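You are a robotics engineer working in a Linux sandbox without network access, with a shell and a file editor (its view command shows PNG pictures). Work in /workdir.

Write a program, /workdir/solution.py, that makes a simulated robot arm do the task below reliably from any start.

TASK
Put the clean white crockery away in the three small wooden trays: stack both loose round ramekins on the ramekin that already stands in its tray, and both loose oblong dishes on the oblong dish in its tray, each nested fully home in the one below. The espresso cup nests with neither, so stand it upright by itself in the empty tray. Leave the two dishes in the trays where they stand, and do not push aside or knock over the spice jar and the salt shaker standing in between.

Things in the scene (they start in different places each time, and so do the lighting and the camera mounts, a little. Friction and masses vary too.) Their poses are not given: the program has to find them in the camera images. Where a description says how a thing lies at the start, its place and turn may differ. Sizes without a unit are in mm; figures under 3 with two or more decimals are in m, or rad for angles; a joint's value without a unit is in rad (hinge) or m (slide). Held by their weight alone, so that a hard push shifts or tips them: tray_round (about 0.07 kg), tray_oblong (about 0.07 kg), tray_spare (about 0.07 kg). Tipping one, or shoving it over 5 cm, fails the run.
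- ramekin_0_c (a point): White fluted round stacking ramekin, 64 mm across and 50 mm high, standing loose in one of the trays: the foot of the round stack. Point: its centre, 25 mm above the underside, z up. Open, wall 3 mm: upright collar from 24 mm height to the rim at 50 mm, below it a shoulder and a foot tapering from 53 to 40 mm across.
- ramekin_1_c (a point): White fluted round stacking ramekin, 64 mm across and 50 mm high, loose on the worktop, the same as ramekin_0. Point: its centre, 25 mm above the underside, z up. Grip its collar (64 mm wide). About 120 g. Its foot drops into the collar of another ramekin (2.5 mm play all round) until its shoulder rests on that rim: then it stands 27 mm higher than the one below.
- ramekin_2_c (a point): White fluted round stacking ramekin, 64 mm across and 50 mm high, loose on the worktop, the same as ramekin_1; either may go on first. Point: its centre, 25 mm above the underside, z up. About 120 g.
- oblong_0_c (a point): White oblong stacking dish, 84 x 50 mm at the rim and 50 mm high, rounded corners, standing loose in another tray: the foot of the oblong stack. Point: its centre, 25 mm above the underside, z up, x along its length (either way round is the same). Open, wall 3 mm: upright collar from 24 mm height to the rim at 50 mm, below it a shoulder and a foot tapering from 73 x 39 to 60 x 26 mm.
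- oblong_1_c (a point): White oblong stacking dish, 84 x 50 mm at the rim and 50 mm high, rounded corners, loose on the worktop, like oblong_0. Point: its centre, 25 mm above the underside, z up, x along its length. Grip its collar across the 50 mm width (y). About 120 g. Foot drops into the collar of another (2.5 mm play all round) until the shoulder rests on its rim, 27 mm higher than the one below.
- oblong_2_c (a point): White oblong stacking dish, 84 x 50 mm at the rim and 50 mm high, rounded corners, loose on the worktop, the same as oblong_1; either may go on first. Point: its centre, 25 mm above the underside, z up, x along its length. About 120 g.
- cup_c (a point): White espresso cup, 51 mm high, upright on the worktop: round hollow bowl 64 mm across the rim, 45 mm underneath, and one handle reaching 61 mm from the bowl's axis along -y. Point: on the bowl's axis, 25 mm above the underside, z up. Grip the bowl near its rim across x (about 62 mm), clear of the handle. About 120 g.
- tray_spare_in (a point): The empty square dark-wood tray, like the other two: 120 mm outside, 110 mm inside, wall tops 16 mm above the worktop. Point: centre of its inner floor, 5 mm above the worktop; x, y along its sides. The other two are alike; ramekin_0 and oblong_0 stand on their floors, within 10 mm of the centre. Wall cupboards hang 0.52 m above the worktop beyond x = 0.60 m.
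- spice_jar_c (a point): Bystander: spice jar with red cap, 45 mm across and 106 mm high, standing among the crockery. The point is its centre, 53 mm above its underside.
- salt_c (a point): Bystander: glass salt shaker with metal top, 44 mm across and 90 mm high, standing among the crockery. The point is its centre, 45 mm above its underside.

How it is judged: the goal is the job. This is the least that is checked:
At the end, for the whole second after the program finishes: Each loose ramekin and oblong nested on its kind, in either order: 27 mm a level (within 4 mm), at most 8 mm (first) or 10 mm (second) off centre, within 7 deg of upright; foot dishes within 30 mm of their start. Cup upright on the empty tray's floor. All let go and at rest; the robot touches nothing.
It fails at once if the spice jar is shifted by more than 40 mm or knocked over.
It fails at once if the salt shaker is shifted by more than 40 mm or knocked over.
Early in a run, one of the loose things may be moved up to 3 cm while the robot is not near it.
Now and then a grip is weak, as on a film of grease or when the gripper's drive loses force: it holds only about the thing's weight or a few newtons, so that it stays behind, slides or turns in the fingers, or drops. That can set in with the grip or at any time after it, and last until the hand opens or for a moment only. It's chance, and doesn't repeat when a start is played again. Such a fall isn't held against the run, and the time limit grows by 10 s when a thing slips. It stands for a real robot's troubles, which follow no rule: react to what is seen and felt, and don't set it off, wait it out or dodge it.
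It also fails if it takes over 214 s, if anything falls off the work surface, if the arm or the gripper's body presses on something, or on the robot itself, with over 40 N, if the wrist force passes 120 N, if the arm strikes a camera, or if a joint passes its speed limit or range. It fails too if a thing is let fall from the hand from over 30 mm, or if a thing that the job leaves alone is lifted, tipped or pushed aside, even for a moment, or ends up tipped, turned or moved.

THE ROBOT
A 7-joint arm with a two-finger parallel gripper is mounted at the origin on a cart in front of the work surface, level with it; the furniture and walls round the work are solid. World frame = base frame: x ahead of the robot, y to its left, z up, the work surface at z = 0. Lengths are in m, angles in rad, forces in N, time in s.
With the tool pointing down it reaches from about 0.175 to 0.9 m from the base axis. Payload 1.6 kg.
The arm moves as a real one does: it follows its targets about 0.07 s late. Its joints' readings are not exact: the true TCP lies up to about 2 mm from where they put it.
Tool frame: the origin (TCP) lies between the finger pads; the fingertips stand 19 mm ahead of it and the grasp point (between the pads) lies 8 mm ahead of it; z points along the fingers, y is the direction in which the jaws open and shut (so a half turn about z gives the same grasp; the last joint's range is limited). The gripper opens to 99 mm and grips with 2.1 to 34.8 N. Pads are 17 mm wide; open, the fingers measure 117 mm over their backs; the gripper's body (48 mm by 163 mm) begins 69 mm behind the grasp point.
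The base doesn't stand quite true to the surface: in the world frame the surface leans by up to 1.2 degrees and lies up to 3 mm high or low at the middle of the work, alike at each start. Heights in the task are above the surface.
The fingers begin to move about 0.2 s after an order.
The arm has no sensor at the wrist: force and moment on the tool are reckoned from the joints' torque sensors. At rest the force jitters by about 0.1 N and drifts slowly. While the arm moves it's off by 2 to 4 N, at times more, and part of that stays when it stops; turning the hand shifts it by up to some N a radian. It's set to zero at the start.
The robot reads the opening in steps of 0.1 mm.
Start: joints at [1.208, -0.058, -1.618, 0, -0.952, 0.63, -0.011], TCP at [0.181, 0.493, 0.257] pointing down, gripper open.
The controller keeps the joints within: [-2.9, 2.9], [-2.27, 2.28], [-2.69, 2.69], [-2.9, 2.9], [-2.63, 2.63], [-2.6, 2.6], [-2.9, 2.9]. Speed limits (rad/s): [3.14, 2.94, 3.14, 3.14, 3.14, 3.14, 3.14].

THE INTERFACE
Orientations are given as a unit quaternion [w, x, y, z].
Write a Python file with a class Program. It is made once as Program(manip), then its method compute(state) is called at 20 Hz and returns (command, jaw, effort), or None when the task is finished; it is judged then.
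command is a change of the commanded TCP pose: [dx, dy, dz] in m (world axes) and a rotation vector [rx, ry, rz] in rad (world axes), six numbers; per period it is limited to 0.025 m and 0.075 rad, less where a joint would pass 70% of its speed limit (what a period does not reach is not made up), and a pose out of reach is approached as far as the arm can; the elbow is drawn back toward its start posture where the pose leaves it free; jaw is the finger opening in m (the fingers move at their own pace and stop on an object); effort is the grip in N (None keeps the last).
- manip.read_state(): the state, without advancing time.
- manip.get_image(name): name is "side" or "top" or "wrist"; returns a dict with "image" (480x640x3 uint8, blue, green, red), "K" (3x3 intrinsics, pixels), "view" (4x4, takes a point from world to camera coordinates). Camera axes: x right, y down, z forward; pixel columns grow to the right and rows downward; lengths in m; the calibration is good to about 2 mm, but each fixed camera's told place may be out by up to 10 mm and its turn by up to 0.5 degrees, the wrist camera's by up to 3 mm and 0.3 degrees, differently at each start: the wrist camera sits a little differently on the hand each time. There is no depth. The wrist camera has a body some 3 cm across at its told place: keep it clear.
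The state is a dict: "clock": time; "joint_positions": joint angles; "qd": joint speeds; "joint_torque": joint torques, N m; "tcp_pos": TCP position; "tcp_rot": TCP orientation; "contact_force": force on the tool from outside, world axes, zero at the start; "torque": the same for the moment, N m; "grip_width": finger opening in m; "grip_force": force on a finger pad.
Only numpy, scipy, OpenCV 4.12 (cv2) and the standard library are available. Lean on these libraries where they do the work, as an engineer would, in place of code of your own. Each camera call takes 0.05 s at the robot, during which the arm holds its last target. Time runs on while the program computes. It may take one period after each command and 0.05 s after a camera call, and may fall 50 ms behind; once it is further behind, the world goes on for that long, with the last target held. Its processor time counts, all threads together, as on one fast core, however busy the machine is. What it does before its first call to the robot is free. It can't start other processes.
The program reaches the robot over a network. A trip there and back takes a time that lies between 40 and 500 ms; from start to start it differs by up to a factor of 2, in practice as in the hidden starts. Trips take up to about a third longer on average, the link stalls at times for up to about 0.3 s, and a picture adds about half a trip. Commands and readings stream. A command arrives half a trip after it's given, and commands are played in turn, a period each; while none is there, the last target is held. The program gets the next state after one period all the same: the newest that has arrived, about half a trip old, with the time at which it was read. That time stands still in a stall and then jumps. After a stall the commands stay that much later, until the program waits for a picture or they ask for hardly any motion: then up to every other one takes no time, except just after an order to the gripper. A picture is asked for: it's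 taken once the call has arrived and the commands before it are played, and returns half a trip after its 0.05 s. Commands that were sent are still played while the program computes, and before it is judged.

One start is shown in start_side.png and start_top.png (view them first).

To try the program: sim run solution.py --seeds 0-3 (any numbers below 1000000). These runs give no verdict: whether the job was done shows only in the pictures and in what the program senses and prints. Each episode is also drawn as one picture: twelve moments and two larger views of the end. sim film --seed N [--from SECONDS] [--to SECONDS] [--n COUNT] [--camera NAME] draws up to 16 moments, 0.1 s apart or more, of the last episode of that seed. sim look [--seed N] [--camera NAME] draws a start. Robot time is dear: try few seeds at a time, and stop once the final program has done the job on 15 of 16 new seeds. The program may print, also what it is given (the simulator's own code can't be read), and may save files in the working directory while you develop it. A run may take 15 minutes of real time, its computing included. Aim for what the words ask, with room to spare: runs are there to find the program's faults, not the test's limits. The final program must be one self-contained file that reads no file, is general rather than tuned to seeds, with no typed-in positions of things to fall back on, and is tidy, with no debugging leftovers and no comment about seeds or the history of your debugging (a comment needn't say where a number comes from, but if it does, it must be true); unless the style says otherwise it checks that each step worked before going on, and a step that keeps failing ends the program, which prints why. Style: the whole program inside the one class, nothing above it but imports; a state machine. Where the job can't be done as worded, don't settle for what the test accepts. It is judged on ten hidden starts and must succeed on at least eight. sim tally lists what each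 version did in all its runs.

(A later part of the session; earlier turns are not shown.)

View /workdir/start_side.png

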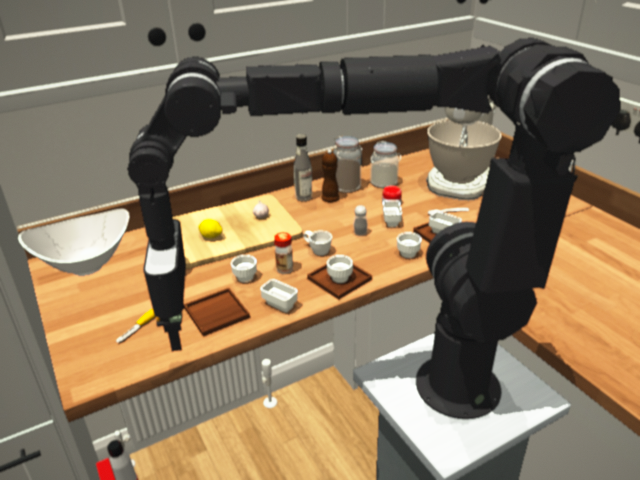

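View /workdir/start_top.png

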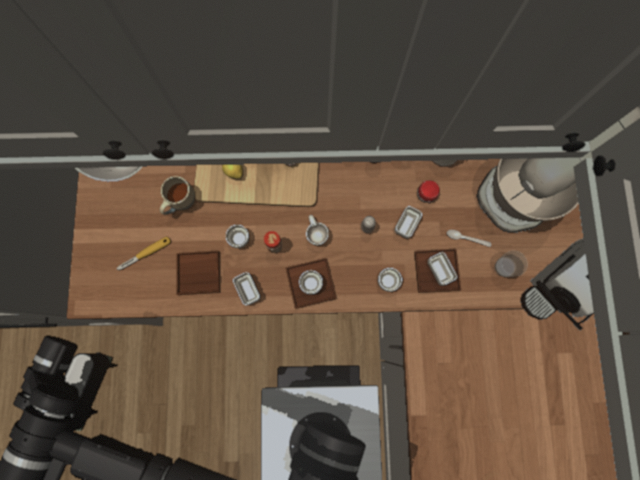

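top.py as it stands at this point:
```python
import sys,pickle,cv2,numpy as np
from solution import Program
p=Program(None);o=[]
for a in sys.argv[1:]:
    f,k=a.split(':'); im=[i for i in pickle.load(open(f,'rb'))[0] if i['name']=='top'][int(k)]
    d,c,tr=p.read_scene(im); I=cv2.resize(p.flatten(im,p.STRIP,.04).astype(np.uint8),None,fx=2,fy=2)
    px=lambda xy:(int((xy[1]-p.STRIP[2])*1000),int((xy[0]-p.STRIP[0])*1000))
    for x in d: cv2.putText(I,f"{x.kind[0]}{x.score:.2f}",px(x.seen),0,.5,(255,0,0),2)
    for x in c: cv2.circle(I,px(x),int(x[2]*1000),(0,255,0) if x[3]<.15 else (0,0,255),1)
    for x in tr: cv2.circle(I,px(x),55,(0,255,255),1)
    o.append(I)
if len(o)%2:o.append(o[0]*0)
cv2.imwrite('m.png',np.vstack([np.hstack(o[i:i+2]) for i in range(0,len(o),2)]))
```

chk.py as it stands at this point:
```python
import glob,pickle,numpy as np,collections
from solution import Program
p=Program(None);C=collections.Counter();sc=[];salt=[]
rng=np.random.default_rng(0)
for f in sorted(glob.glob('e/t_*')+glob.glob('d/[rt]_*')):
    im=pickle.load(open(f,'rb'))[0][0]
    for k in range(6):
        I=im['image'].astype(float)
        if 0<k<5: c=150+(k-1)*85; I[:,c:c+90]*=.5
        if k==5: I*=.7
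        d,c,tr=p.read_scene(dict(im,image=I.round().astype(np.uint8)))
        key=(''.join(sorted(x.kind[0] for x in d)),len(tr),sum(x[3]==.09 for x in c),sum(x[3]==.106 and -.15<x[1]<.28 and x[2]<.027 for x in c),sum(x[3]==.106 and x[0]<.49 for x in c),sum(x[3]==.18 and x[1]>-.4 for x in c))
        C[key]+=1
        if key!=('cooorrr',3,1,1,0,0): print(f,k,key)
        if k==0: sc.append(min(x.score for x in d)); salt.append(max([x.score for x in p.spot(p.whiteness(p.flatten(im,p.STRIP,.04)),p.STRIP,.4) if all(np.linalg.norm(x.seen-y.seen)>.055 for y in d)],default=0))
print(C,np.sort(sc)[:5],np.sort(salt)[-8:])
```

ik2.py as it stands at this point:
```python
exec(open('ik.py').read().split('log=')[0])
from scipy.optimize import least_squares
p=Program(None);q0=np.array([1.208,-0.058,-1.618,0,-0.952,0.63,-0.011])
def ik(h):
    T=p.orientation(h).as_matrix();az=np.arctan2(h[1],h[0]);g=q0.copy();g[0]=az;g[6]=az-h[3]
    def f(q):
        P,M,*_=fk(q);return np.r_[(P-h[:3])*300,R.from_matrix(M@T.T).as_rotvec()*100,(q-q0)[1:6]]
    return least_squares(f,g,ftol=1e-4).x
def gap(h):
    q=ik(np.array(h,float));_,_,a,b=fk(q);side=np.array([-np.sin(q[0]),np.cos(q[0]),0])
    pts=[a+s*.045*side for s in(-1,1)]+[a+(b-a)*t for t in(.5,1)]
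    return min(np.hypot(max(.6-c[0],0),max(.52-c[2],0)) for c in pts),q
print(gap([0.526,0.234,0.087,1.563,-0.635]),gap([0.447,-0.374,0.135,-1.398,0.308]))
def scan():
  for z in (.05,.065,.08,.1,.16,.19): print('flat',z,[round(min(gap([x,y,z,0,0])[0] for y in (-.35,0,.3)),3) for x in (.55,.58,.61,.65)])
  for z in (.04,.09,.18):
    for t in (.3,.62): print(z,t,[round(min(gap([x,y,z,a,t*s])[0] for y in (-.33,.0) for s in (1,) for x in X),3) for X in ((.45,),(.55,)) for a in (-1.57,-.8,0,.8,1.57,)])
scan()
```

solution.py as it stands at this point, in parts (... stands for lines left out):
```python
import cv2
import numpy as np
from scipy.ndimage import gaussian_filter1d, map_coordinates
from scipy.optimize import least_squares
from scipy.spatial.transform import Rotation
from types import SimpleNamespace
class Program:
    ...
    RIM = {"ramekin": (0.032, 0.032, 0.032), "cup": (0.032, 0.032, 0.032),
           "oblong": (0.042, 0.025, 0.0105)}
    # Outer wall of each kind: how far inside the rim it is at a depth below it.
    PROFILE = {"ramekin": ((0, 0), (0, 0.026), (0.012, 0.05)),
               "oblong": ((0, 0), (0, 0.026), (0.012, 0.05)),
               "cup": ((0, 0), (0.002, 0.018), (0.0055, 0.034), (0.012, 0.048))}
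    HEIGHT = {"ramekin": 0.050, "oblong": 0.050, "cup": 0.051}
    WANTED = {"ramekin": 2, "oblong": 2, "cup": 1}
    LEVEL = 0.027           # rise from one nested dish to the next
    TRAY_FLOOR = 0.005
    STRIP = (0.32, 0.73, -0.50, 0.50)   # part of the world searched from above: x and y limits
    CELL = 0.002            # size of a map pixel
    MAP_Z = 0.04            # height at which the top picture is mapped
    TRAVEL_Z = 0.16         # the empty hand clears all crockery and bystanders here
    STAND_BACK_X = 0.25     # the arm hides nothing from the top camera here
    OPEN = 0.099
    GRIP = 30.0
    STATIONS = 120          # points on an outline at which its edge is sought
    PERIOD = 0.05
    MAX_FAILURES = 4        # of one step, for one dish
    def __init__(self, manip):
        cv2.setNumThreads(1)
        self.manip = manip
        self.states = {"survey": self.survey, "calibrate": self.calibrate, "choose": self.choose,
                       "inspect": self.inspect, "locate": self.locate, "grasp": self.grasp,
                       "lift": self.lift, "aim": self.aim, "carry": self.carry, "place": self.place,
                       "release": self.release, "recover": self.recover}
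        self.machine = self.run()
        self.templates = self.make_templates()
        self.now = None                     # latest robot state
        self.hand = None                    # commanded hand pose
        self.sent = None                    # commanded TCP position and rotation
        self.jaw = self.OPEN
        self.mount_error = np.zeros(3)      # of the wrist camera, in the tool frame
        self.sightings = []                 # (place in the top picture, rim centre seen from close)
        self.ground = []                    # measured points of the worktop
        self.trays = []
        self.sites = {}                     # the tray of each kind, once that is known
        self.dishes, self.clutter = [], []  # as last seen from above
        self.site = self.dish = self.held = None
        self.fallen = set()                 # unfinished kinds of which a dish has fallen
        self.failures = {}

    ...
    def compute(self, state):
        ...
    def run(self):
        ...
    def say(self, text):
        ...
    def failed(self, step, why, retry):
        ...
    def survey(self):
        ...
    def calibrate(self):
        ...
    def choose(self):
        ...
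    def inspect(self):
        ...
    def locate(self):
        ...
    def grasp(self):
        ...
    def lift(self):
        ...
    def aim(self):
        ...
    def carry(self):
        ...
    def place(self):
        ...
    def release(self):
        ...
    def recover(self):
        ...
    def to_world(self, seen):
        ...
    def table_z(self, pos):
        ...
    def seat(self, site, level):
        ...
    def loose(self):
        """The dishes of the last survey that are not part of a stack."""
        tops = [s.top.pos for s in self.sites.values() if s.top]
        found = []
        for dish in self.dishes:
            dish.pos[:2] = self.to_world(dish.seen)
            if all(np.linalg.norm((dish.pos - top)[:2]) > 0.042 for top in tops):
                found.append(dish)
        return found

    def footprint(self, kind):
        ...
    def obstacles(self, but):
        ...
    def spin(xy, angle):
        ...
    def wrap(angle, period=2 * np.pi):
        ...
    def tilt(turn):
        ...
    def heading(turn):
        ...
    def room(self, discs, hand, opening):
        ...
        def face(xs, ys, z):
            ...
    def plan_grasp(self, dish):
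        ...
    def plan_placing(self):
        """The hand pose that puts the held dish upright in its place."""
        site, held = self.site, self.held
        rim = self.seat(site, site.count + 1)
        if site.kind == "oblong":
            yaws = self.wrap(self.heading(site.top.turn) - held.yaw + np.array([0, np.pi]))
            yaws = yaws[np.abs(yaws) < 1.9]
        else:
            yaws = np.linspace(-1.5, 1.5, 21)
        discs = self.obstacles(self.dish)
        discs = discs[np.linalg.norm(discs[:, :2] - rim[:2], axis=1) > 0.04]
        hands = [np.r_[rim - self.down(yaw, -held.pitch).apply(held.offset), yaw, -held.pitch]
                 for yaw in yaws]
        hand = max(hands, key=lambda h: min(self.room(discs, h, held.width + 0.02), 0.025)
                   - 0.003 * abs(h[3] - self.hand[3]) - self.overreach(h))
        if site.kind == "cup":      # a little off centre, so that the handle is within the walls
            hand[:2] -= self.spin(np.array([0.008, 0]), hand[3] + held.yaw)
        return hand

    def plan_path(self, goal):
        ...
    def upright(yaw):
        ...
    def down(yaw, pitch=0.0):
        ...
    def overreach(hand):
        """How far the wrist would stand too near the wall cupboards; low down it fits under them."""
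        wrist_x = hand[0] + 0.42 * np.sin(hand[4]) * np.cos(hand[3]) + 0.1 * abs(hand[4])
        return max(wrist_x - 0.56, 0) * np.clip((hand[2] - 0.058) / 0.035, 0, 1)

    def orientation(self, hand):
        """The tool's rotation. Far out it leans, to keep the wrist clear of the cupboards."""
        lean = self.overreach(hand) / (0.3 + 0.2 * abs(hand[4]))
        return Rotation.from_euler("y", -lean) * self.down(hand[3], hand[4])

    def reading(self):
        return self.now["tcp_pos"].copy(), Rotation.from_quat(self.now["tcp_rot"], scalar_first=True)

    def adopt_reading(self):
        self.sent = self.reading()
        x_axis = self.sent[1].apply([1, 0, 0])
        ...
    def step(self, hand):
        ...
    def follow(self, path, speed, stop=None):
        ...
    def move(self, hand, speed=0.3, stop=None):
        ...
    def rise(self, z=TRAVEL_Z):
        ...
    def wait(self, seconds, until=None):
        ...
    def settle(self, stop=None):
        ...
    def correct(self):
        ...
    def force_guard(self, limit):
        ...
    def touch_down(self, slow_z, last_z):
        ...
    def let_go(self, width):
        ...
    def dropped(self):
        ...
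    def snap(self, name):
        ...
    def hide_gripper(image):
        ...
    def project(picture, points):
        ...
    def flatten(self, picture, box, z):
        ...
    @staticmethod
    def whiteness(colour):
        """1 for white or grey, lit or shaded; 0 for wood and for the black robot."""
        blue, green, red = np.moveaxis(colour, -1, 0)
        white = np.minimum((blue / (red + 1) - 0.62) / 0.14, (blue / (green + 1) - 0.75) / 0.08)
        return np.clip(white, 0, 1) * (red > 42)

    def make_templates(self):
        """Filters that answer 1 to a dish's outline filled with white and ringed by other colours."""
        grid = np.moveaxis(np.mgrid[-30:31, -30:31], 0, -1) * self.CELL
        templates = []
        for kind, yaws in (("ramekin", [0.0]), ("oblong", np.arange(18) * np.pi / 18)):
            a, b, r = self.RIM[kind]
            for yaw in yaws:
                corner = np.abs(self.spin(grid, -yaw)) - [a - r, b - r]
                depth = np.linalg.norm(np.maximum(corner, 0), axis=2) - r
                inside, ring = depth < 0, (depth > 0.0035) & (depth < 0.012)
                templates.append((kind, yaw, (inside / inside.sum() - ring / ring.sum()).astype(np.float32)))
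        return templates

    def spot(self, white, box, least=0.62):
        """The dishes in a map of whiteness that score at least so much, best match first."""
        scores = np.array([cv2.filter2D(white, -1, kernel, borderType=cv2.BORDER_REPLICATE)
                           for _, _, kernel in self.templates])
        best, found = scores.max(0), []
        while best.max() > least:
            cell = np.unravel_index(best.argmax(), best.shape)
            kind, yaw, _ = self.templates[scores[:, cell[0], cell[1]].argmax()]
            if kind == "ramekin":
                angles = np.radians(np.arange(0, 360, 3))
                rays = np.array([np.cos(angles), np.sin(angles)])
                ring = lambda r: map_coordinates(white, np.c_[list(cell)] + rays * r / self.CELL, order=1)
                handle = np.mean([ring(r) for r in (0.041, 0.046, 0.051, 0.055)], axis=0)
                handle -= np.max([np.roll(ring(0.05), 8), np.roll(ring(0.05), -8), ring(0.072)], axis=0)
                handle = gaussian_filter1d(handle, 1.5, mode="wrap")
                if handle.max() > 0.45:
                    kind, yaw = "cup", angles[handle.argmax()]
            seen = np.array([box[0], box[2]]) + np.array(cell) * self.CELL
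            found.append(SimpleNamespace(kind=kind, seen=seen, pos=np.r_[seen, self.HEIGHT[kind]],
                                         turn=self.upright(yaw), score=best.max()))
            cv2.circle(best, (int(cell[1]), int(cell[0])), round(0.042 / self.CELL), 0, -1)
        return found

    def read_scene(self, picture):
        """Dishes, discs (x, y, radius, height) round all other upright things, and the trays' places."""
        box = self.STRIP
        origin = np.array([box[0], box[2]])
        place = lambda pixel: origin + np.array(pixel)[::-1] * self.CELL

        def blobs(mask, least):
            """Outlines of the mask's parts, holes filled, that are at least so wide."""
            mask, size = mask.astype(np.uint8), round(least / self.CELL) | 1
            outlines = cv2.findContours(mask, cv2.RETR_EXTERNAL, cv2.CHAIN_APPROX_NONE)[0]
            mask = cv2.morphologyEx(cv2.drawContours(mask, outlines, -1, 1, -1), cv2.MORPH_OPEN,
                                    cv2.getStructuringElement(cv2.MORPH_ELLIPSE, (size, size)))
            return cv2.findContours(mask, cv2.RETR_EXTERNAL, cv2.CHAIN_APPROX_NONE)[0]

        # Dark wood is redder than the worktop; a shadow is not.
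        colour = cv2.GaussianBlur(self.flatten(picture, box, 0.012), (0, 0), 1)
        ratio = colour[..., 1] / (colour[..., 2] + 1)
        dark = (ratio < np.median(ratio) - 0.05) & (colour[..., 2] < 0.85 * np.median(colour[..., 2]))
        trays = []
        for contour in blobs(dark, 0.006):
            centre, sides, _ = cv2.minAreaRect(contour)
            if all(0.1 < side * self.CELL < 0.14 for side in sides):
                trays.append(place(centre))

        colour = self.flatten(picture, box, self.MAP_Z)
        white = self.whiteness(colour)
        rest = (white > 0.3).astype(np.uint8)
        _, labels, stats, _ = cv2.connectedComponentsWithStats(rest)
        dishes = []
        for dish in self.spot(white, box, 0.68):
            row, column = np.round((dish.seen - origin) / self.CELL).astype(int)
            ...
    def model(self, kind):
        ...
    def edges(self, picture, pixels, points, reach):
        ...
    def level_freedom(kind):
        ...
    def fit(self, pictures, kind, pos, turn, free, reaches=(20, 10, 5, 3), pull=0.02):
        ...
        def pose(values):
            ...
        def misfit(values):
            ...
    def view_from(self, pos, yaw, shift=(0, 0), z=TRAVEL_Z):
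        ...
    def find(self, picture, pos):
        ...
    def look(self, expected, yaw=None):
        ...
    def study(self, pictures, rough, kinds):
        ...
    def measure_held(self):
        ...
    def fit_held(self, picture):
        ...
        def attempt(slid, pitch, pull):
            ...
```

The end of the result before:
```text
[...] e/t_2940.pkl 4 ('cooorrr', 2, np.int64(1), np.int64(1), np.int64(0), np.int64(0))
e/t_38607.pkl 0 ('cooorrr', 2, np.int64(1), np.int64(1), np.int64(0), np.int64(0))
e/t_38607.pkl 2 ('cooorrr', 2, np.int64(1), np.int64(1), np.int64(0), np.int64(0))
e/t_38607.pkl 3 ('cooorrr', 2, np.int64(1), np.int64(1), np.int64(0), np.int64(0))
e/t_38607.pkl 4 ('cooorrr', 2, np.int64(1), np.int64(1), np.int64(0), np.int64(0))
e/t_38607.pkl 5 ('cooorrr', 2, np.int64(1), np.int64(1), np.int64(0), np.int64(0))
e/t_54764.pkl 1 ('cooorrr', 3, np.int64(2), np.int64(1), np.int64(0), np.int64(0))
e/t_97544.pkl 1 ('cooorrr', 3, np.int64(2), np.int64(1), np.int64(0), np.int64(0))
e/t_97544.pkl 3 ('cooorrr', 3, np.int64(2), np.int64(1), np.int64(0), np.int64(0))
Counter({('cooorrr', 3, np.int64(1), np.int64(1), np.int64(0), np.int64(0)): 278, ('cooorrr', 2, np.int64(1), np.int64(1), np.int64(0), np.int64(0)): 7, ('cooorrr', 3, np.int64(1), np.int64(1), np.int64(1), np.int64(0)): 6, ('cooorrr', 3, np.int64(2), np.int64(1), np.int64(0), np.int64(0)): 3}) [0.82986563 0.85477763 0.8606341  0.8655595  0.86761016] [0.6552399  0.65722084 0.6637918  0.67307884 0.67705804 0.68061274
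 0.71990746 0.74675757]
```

```bash
cd /workdir; python3 top.py e/t_10251.pkl:0 e/t_2940.pkl:0 e/t_38607.pkl:0 e/t_54764.pkl:0; python3 - <<'E'
import pickle,cv2,numpy as np
from solution import Program
p=Program(None);o=[]
for f in ('2940','38607'):
    im=pickle.load(open(f'e/t_{f}.pkl','rb'))[0][0]
    c=cv2.GaussianBlur(p.flatten(im,p.STRIP,.012),(0,0),1);r=c[...,1]/(c[...,2]+1)
    dark=(r<np.median(r)-.05)&(c[...,2]<.85*np.median(c[...,2]))
    o.append(cv2.cvtColor(cv2.resize((np.clip((r-np.median(r))*600+128,0,255)*.6+dark*100).astype(np.uint8),None,fx=2,fy=2),8))
cv2.imwrite('m.png',np.vstack([cv2.imread('m.png'),np.hstack(o)]))
E
```

View /workdir/m.png

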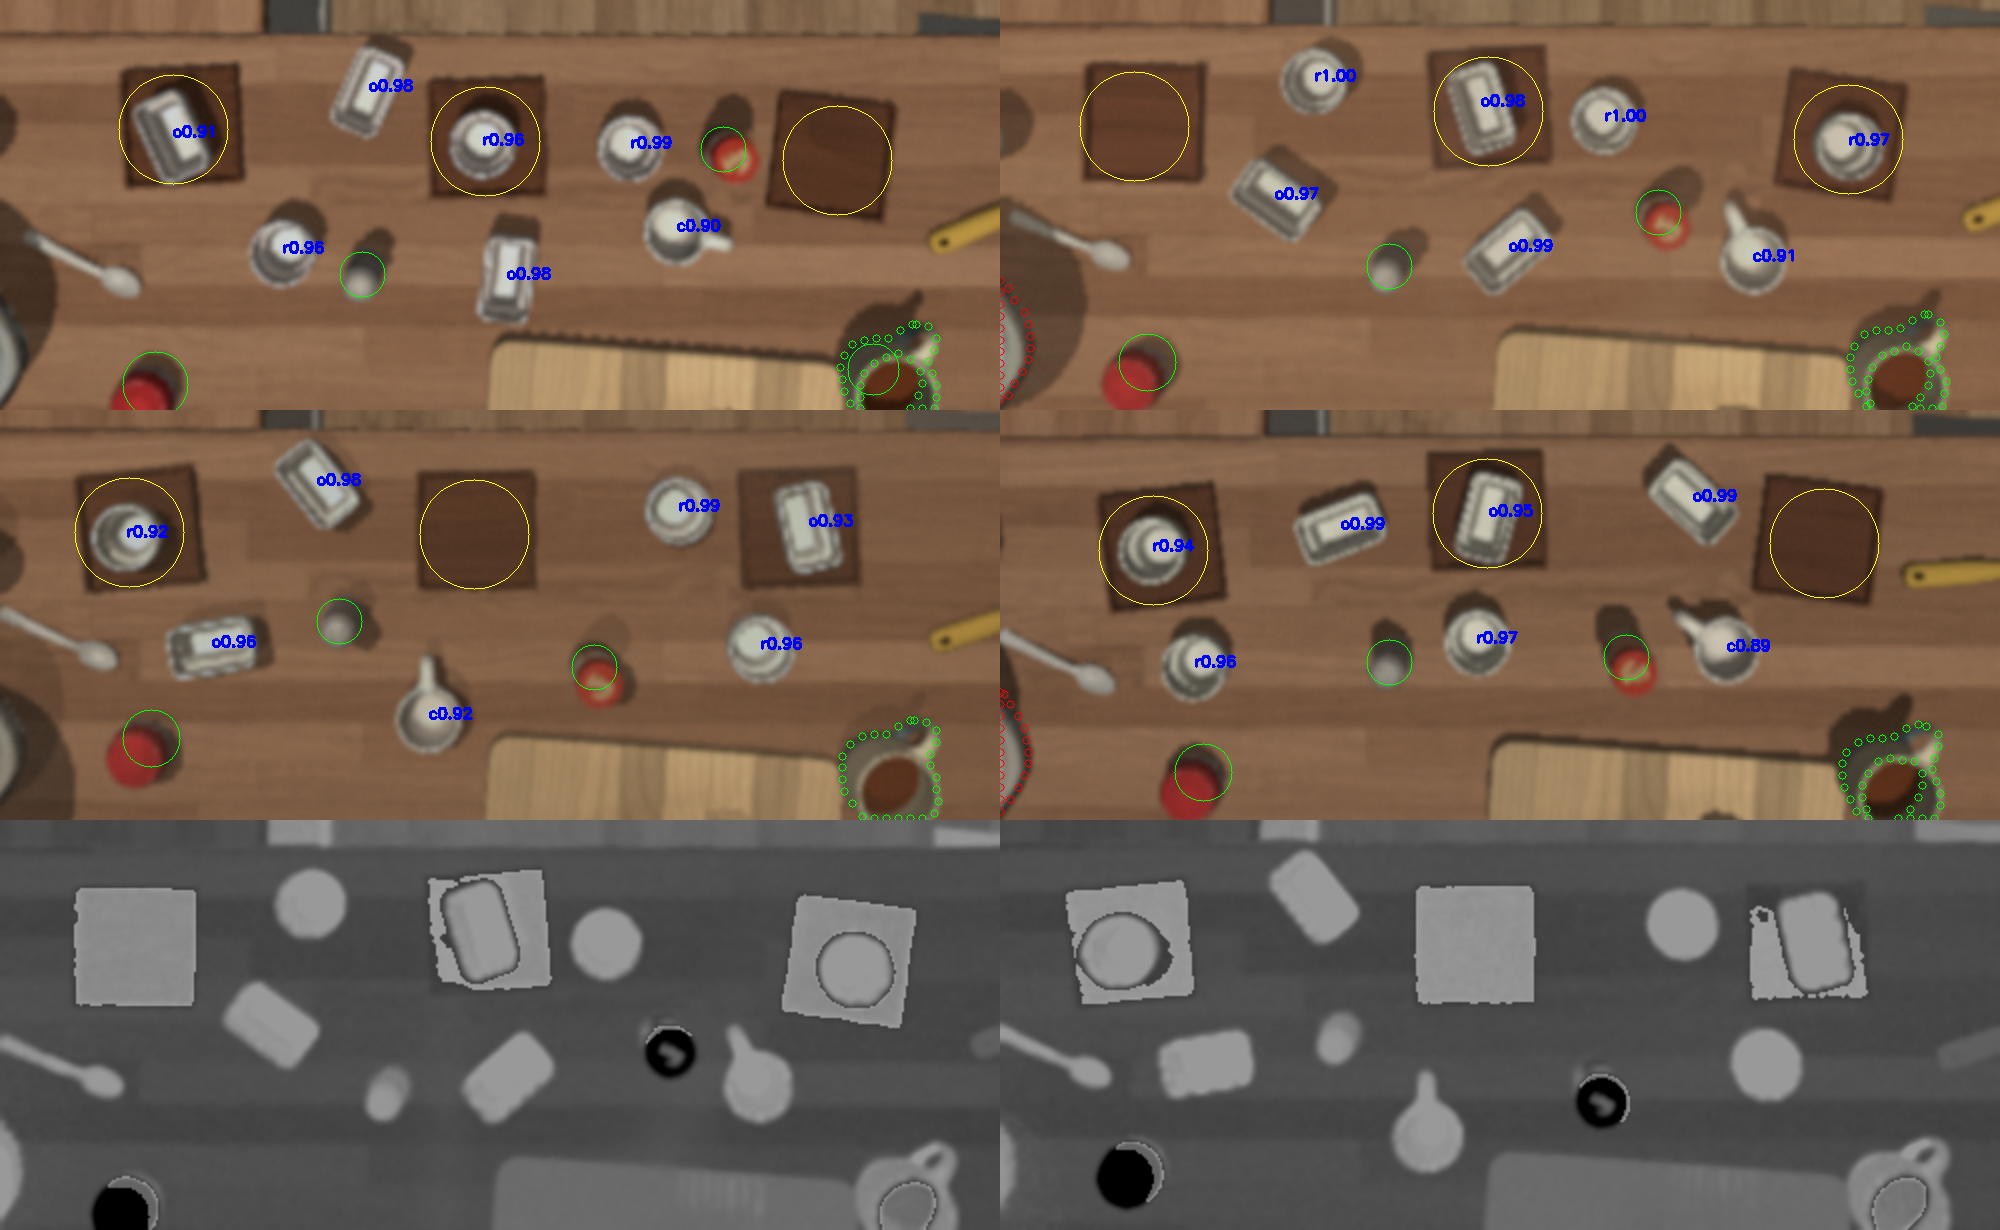

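```bash
cd /workdir; python3 - <<'E'
exec(open('/workdir/ed.py').read())
between("        # Dark wood is redder than the worktop","        colour = self.flatten(picture, box, self.MAP_Z)","        trays = self.read_trays(picture)\n")
between("    def make_templates(self)","    def spot(self",'''    def template(self, outline, yaw):
        """A filter that answers 1 to a filled, rounded rectangle with an empty ring round it."""
        a, b, r = outline
        half = round((np.hypot(a, b) + 0.012) / self.CELL)
        grid = np.moveaxis(np.mgrid[-half:half + 1, -half:half + 1], 0, -1) * self.CELL
        corner = np.abs(self.spin(grid, -yaw)) - [a - r, b - r]
        depth = np.linalg.norm(np.maximum(corner, 0), axis=2) - r
        inside, ring = depth < 0, (depth > 0.0035) & (depth < 0.012)
        return (inside / inside.sum() - ring / ring.sum()).astype(np.float32)

    def matches(self, image, templates, least, apart):
        """Score, map pixel and template number of the good matches, best first."""
        scores = np.array([cv2.filter2D(image, -1, t, borderType=cv2.BORDER_REPLICATE) for t in templates])
        best, found = scores.max(0), []
        while best.max() > least:
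            row, column = np.unravel_index(best.argmax(), best.shape)
            found.append((best.max(), np.array([row, column]), scores[:, row, column].argmax()))
            cv2.circle(best, (int(column), int(row)), round(apart / self.CELL), 0, -1)
        return found

''')
between("        scores = np.array([cv2.filter2D(white","            if kind == \"ramekin\":\n                angles",'''        found = []
        for score, cell, number in self.matches(white, list(self.dish_templates.values()), least, 0.042):
            kind, yaw = list(self.dish_templates)[number]
''')
rep("np.c_[list(cell)] + rays","cell[:, None] + rays")
rep("+ np.array(cell) * self.CELL","+ cell * self.CELL")
rep('''score=best.max()))
            cv2.circle(best, (int(cell[1]), int(cell[0])), round(0.042 / self.CELL), 0, -1)
        return found

''','''score=score))
        return found

    def read_trays(self, picture):
        """The trays' centres. Their wood is darker and redder than the worktop; a shadow is only darker."""
        colour = cv2.GaussianBlur(self.flatten(picture, self.STRIP, 0.012), (0, 0), 1)
        ratio, light = colour[..., 1] / (colour[..., 2] + 1), colour[..., 2] / np.median(colour[..., 2])
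        wood = np.clip((np.median(ratio) - 0.01 - ratio) / 0.04, 0, 1) * np.clip((0.9 - light) / 0.2, 0, 1)
        wood = np.maximum(wood, 0.6 * self.whiteness(colour))       # a dish may hide part of a tray
        best = self.matches(wood.astype(np.float32), self.tray_templates, 0.35, 0.12)[:3]
        return [np.array(self.STRIP[::2]) + cell * self.CELL for _, cell, _ in best]

''')
rep('''        self.templates = self.make_templates()
''','''        shapes = [("ramekin", 0.0)] + [("oblong", yaw) for yaw in np.radians(range(0, 180, 10))]
        self.dish_templates = {(kind, yaw): self.template(self.RIM[kind], yaw) for kind, yaw in shapes}
        self.tray_templates = [self.template(self.TRAY, yaw) for yaw in np.radians(range(0, 90, 6))]
''')
rep("    TRAY_FLOOR = 0.005\n","    TRAY = (0.06, 0.06, 0.002)          # outline, given as for a rim\n    TRAY_FLOOR = 0.005\n")
rep('''        """Dishes, discs (x, y, radius, height) round all other upright things, and the trays' places."""''','''        """The dishes, discs (x, y, radius, height) round all other upright things, and the trays."""''')
s=s.replace("self.matches(","self.match(").replace("def matches(","def match(")
save()
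E
git show 2>/dev/null; python3 chk.py | sed 's/np.int64//g'; cat > chk2.py <<'E'
import glob,pickle,numpy as np,cv2
from solution import Program
p=Program(None);S=[];D=[];o=[]
m=p.match
def spy(i,t,l,a):
    r=m(i,t,l if a<.1 else .1,a)
    if a>.1:S.append([x[0] for x in r[:4]])
    return [x for x in r if x[0]>l]
p.match=spy
for f in sorted(glob.glob('e/t_*')+glob.glob('d/[rt]_*')):
    im=pickle.load(open(f,'rb'))[0][0];d,c,tr=p.read_scene(im)
    dd=sorted((min(np.linalg.norm(x.seen-t) for x in d),*t) for t in tr);D.append([x[0] for x in dd])
    I=p.flatten(im,p.STRIP,.012).astype(np.uint8);r,cc=int(round((dd[2][1]-.32)/.002)),int(round((dd[2][2]+.5)/.002));I=cv2.copyMakeBorder(I,50,50,50,50,0);o.append(cv2.rectangle(cv2.resize(I[r+5:r+96,cc+5:cc+96],None,fx=2,fy=2),(31,31),(151,151),(0,255,0),1))
print(np.min(S,0),np.max(S,0),np.min(D,0),np.max(D,0))
cv2.imwrite('m.png',np.vstack([np.hstack(o[i:i+8]) for i in range(0,32,8)]))
E
python3 chk2.py
```

View /workdir/m.png

```text
e/t_10251.pkl 0 ('cooorrr', 3, (1), (1), (1), (0))
e/t_10251.pkl 1 ('cooorrr', 3, (1), (1), (1), (0))
e/t_10251.pkl 2 ('cooorrr', 3, (1), (1), (1), (0))
e/t_10251.pkl 3 ('cooorrr', 3, (1), (1), (1), (0))
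e/t_10251.pkl 4 ('cooorrr', 3, (1), (1), (1), (0))
e/t_10251.pkl 5 ('cooorrr', 3, (1), (1), (1), (0))
e/t_54764.pkl 1 ('cooorrr', 3, (2), (1), (0), (0))
e/t_97544.pkl 1 ('cooorrr', 3, (2), (1), (0), (0))
e/t_97544.pkl 3 ('cooorrr', 3, (2), (1), (0), (0))
Counter({('cooorrr', 3, (1), (1), (0), (0)): 285, ('cooorrr', 3, (1), (1), (1), (0)): 6, ('cooorrr', 3, (2), (1), (0), (0)): 3}) [0.82986563 0.85477763 0.8606341  0.8655595  0.86761016] [0.6552399  0.65722084 0.6637918  0.67307884 0.67705804 0.68061274
 0.71990746 0.74675757]
[0.8325443  0.73709166 0.636588   0.27486637] [0.9908547  0.8581995  0.81909484 0.414167  ] [0.         0.002      0.11771151] [0.00848528 0.012      0.1811077 ]
```

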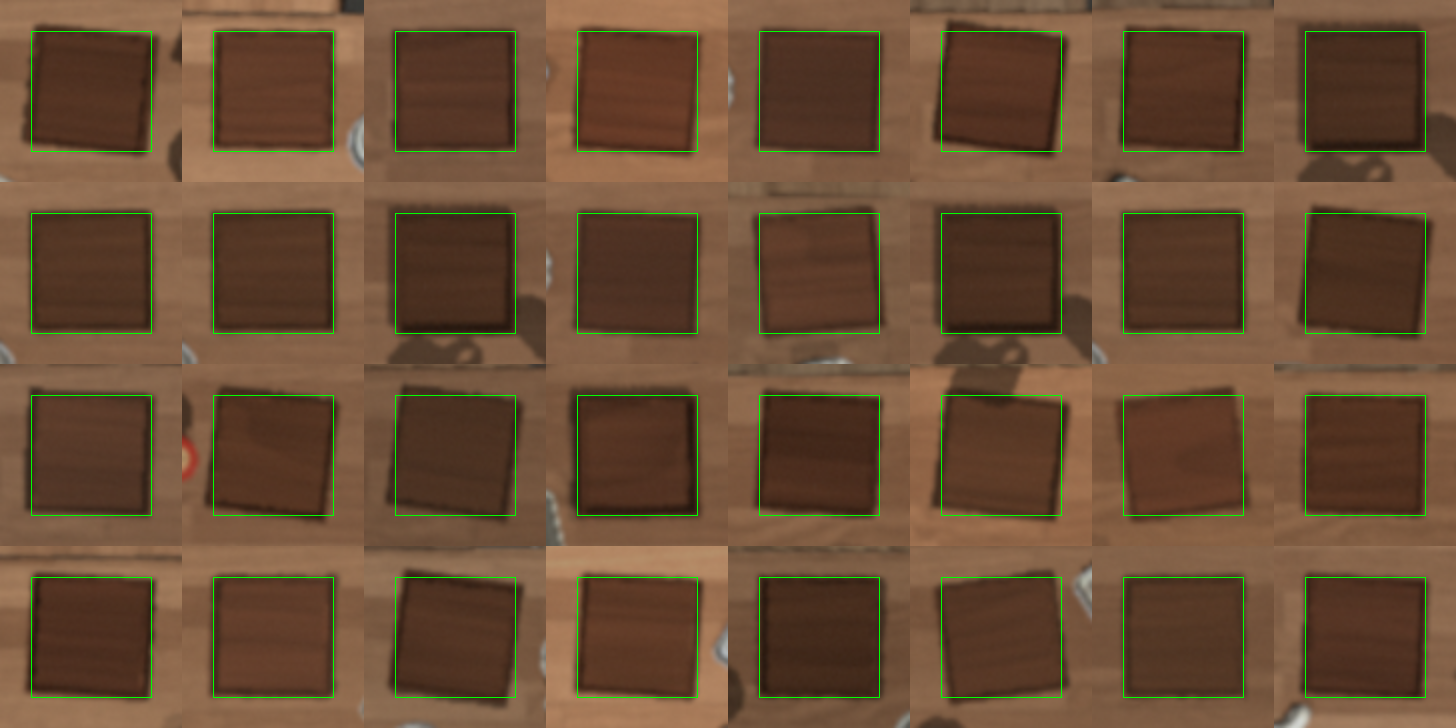

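```bash
cd /workdir; sed -i 's/self.tray_templates, 0.35, 0.12/self.tray_templates, 0.45, 0.12/' solution.py; cat solution.py devtail.py droptail.py > drop.py; sim run drop.py --seeds 11,12,15
```

```text
seed 11: ran (176.47 s, 4.12 s of it while the program computed)
  peaks (forces smoothed over 0.04 s; joint_speed as a share of its limit): {'wrist_N': 22.69, 'joint_speed': 0.67}
  printed:
    d/r_1799224966_7475.pkl
      17.1 s  INDUCED DROP at [ 0.465 -0.31   0.12 ]
      18.6 s  carry: the oblong fell from the fingers
      21.9 s  oblong at level 1 of the oblong tray, 0.4 mm aside, +0.7 mm up, tilted 0 deg
      32.0 s  INDUCED DROP at [0.506 0.231 0.093]
      33.5 s  carry: the ramekin fell from the fingers
      36.5 s  ramekin at level 0 of the ramekin tray, 0.2 mm aside, -0.2 mm up, tilted 0 deg
      50.5 s  the ramekin has slid -3 mm and turned -1 deg
      53.4 s  the ramekin has slid 4 mm and turned 1 deg
      60.2 s  ramekin at level 1 of the ramekin tray, 1.3 mm aside, +0.4 mm up, tilted 0 deg
      70.3 s  INDUCED DROP at [ 0.427 -0.179  0.098]
      71.3 s  carry: the oblong fell from the fingers
      74.5 s  oblong at level 1 of the oblong tray, 0.4 mm aside, +0.7 mm up, tilted 0 deg
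      90.4 s  oblong at level 2 of the oblong tray, 0.9 mm aside, +1.0 mm up, tilted 0 deg
     100.6 s  INDUCED DROP at [0.487 0.059 0.086]
     102.3 s  carry: the ramekin fell from the fingers
     105.6 s  ramekin at level 1 of the ramekin tray, 1.2 mm aside, +0.3 mm up, tilted 0 deg
     121.9 s  ramekin at level 2 of the ramekin tray, 0.8 mm aside, +0.1 mm up, tilted 0 deg
     132.0 s  INDUCED DROP at [ 0.58  -0.051  0.085]
     134.0 s  carry: the cup fell from the fingers
     142.2 s  inspect: not home: cup at level 1 of the cup tray, 27.6 mm aside, -11.7 mm up, tilted 68 deg
     148.4 s  the cup has slid 4 mm and turned 0 deg
     151.2 s  the cup has slid 13 mm and turned 19 deg
     161.0 s  inspect: not home: cup at level 1 of the cup tray, 28.7 mm aside, +0.5 mm up, tilted 0 deg
     173.3 s  cup at level 1 of the cup tray, 8.3 mm aside, +0.3 mm up, tilted 0 deg
     174.9 s  done: everything is put away
seed 12: stopped at 71.48 s: the arm or the gripper's body pressed on something with over 40 N (arm wrist1 on wall_unit_right_c12) (71.48 s, 1.99 s of it while the program computed)
  peaks (forces smoothed over 0.04 s; joint_speed as a share of its limit): {'wrist_N': 17.22, 'joint_speed': 0.4}
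  printed:
    d/r_1799224967_5297.pkl
      18.7 s  lift: the ramekin slips in the fingers
      29.0 s  INDUCED DROP at [ 0.501 -0.241  0.086]
      31.2 s  carry: the ramekin fell from the fingers
      34.8 s  ramekin at level 0 of the ramekin tray, 0.0 mm aside, +0.0 mm up, tilted 0 deg
      46.9 s  INDUCED DROP at [0.545 0.267 0.091]
      48.7 s  carry: the cup fell from the fingers
      68.8 s  the ramekin has slid 0 mm and turned -3 deg
seed 15: ran (156.77 s, 2.42 s of it while the program computed)
  peaks (forces smoothed over 0.04 s; joint_speed as a share of its limit): {'wrist_N': 18.59, 'joint_speed': 0.45}
  printed:
    d/r_1799224967_3124.pkl
      19.6 s  INDUCED DROP at [0.548 0.297 0.089]
      21.2 s  carry: the ramekin fell from the fingers
      24.5 s  ramekin at level 0 of the ramekin tray, 2.5 mm aside, +0.5 mm up, tilted 0 deg
      41.9 s  ramekin at level 1 of the ramekin tray, 2.7 mm aside, +0.4 mm up, tilted 0 deg
      52.6 s  INDUCED DROP at [ 0.438 -0.268  0.123]
      54.2 s  carry: the oblong fell from the fingers
      57.5 s  oblong at level 1 of the oblong tray, 0.7 mm aside, +0.6 mm up, tilted 0 deg
      69.1 s  INDUCED DROP at [ 0.45  -0.007  0.087]
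      70.8 s  carry: the oblong fell from the fingers
      74.4 s  inspect: not home: oblong at level 1 of the cup tray, 5.2 mm aside, -1.0 mm up, tilted 0 deg
      90.3 s  oblong at level 2 of the oblong tray, 0.2 mm aside, +1.0 mm up, tilted 0 deg
     103.6 s  INDUCED DROP at [ 0.546 -0.266  0.089]
     105.4 s  carry: the ramekin fell from the fingers
     112.6 s  oblong at level 2 of the oblong tray, 0.3 mm aside, +1.4 mm up, tilted 0 deg
     131.7 s  ramekin at level 2 of the ramekin tray, 2.3 mm aside, +0.5 mm up, tilted 0 deg
     143.1 s  INDUCED DROP at [ 0.477 -0.019  0.088]
     148.2 s  carry: the cup fell from the fingers
     151.8 s  cup at level 1 of the cup tray, 14.8 mm aside, +1.1 mm up, tilted 0 deg
     155.1 s  done: everything is put away
seed 11 drawn, picture: /workdir/pics/film_72_11.png
seed 12 drawn, picture: /workdir/pics/film_72_12.png
seed 15 drawn, picture: /workdir/pics/film_72_15.png
3 run
```

```bash
cd /workdir; python3 - <<'E'
import pickle,numpy as np,cv2
from solution import Program
p=Program(None);P=pickle.load(open('d/p0.pkl','rb'));p.CELL=.002
o=[]
for z in (.52,):
  for n in ('top','side'):
    I=p.flatten(P[n],(-.1,.8,-.9,.9),z).astype(np.uint8).copy()
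    for y in np.arange(-.8,.9,.1): cv2.line(I,(int((y+.9)/.002),0),(int((y+.9)/.002),450),(0,255,0) if abs(abs(y)-.5)<.01 else (90,90,0),1)
    cv2.line(I,(0,350),(900,350),(0,0,255),1);o.append(cv2.resize(I,None,fx=1.6,fy=1.6))
cv2.imwrite('m.png',np.vstack(o))
E
sim film --seed 12 --from 69 --to 71.5 --n 8 --camera top
```

View /workdir/m.png

View /workdir/pics/film_72_12.png

```text
picture: /workdir/pics/part_5_12.png
```

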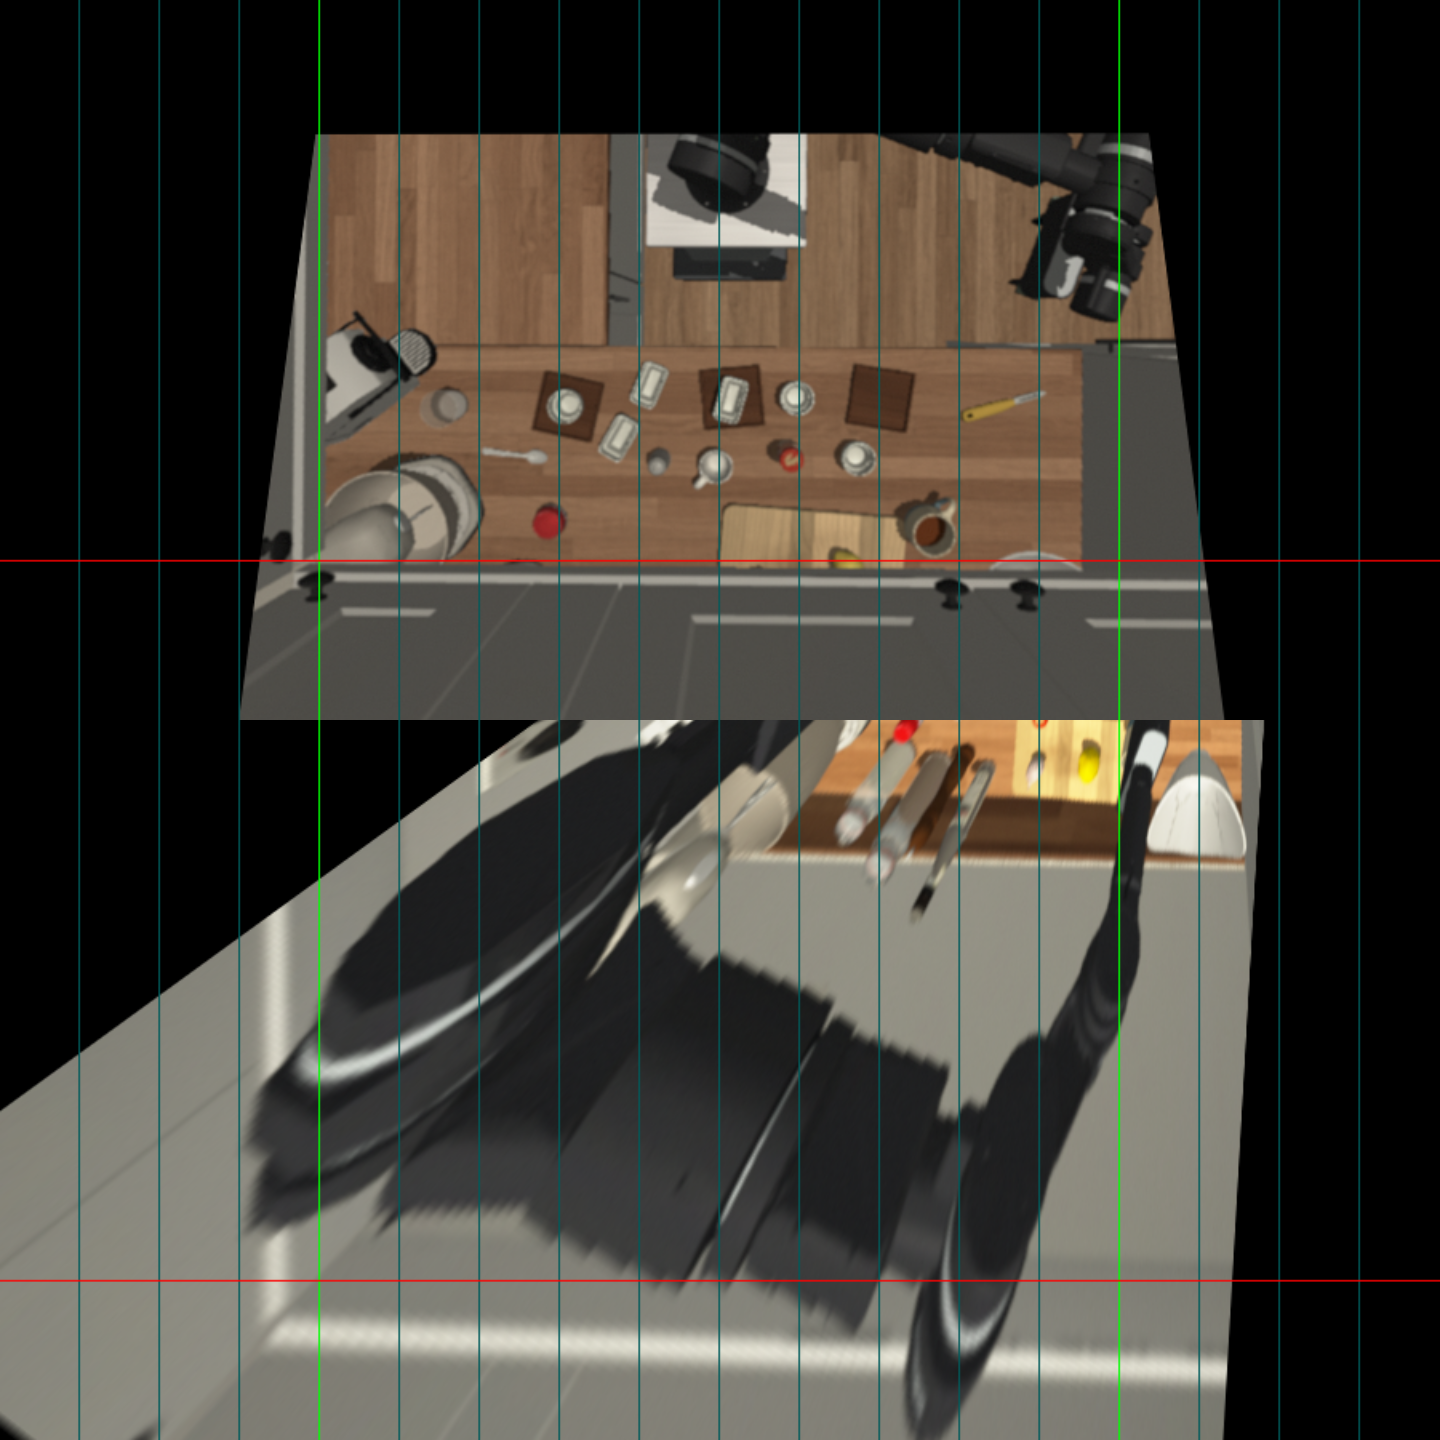

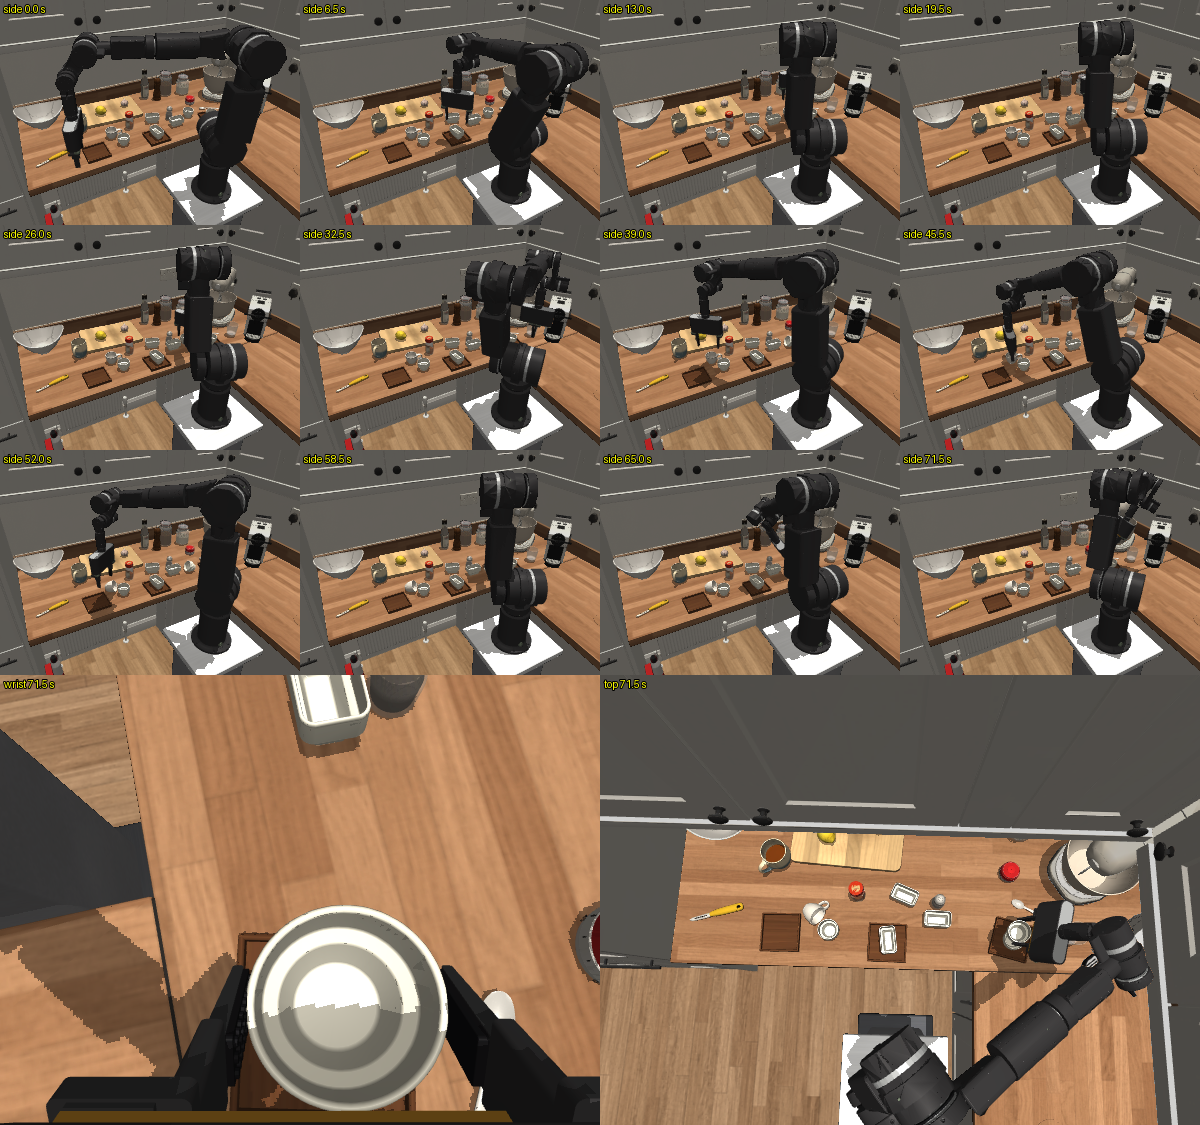

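```bash
cd /workdir; python3 - <<'E'
exec(open('/workdir/ed.py').read())
between('''        """How far the wrist would stand''',"    def reading",'''        """How far the wrist would stand too near the cupboards ahead and on the right.

        Low down it fits under them.
        """
        x, y = hand[:2] + 0.42 * np.sin(hand[4]) * np.array([np.cos(hand[3]), np.sin(hand[3])])
        excess = np.maximum([x + 0.1 * abs(hand[4]) - 0.56, -0.40 - y], 0)
        return excess * np.clip((hand[2] - 0.058) / 0.035, 0, 1)

    def orientation(self, hand):
        """The tool's rotation. Far out it leans, to keep the wrist clear of the cupboards."""
        ahead, right = self.overreach(hand) / (0.3 + 0.2 * abs(hand[4]))
        return Rotation.from_rotvec([-right, -ahead, 0]) * self.down(hand[3], hand[4])

''')
rep("yaws = yaws[np.abs(yaws) < 1.9]","yaws = yaws[np.abs(yaws - np.arctan2(rim[1], rim[0])) < 2.5]     # within the last joint's range")
rep("- 0.003 * abs(h[3] - self.hand[3]) - self.overreach(h))","- 0.003 * abs(h[3] - self.hand[3]) - 0.03 * (abs(h[3]) > 1.9) - self.overreach(h).sum())")
save()
E
cat > ik3.py <<'E'
exec(open('ik2.py').read().split('print(gap')[0].replace("np.hypot(max(.6-c[0],0),max(.52-c[2],0))","np.hypot(max(c[1]+.49,0),max(.52-c[2],0))"))
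for z in (.05,.09,.18):
  for t in (0,.3,.62): print(z,t,[round(float(min(gap([x,y,z,a,t])[0] for x in (.39,.47,.58) for y in (-.3,-.37,-.45 if t==0 else -.37))),3) for a in (-2.3,-1.57,-.8,0)])
E
python3 ik3.py; cat solution.py devtail.py droptail.py > drop.py; sim run drop.py --seeds 12
```

```text
0.05 0 [0.082, 0.082, 0.082, 0.082]
0.05 0.3 [0.09, 0.078, 0.092, 0.145]
0.05 0.62 [0.118, 0.109, 0.106, 0.172]
0.09 0 [0.107, 0.107, 0.107, 0.107]
0.09 0.3 [0.104, 0.108, 0.107, 0.125]
0.09 0.62 [0.09, 0.081, 0.091, 0.126]
0.18 0 [0.112, 0.112, 0.112, 0.112]
0.18 0.3 [0.111, 0.116, 0.112, 0.126]
0.18 0.62 [0.085, 0.092, 0.099, 0.127]
seed 12: ran (136.82 s, 3.92 s of it while the program computed)
  peaks (forces smoothed over 0.04 s; joint_speed as a share of its limit): {'wrist_N': 18.52, 'joint_speed': 0.67}
  printed:
    d/r_1799225669_5297.pkl
      18.6 s  INDUCED DROP at [ 0.52  -0.261  0.09 ]
      20.7 s  carry: the ramekin fell from the fingers
      24.2 s  ramekin at level 0 of the ramekin tray, 1.3 mm aside, -0.0 mm up, tilted 0 deg
      36.1 s  INDUCED DROP at [0.545 0.267 0.09 ]
      37.9 s  carry: the cup fell from the fingers
      69.9 s  ramekin at level 1 of the ramekin tray, 1.8 mm aside, +0.5 mm up, tilted 0 deg
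      79.8 s  the cup has slid -4 mm and turned 5 deg
      88.9 s  inspect: not home: ramekin at level 1 of the cup tray, 9.3 mm aside, +0.3 mm up, tilted 0 deg
      98.1 s  INDUCED DROP at [ 0.439 -0.259  0.147]
      99.8 s  carry: the ramekin fell from the fingers
     103.2 s  ramekin at level 1 of the ramekin tray, 5.5 mm aside, +0.3 mm up, tilted 0 deg
     120.1 s  the cup has slid 3 mm and turned 1 deg
     123.3 s  the cup has slid -5 mm and turned -0 deg
     130.8 s  cup at level 1 of the cup tray, 9.9 mm aside, +0.9 mm up, tilted 0 deg
     135.2 s  stopped, the ramekin lies upside down and the hand cannot right it
seed 12 drawn, picture: /workdir/pics/film_73_12.png
1 run
```

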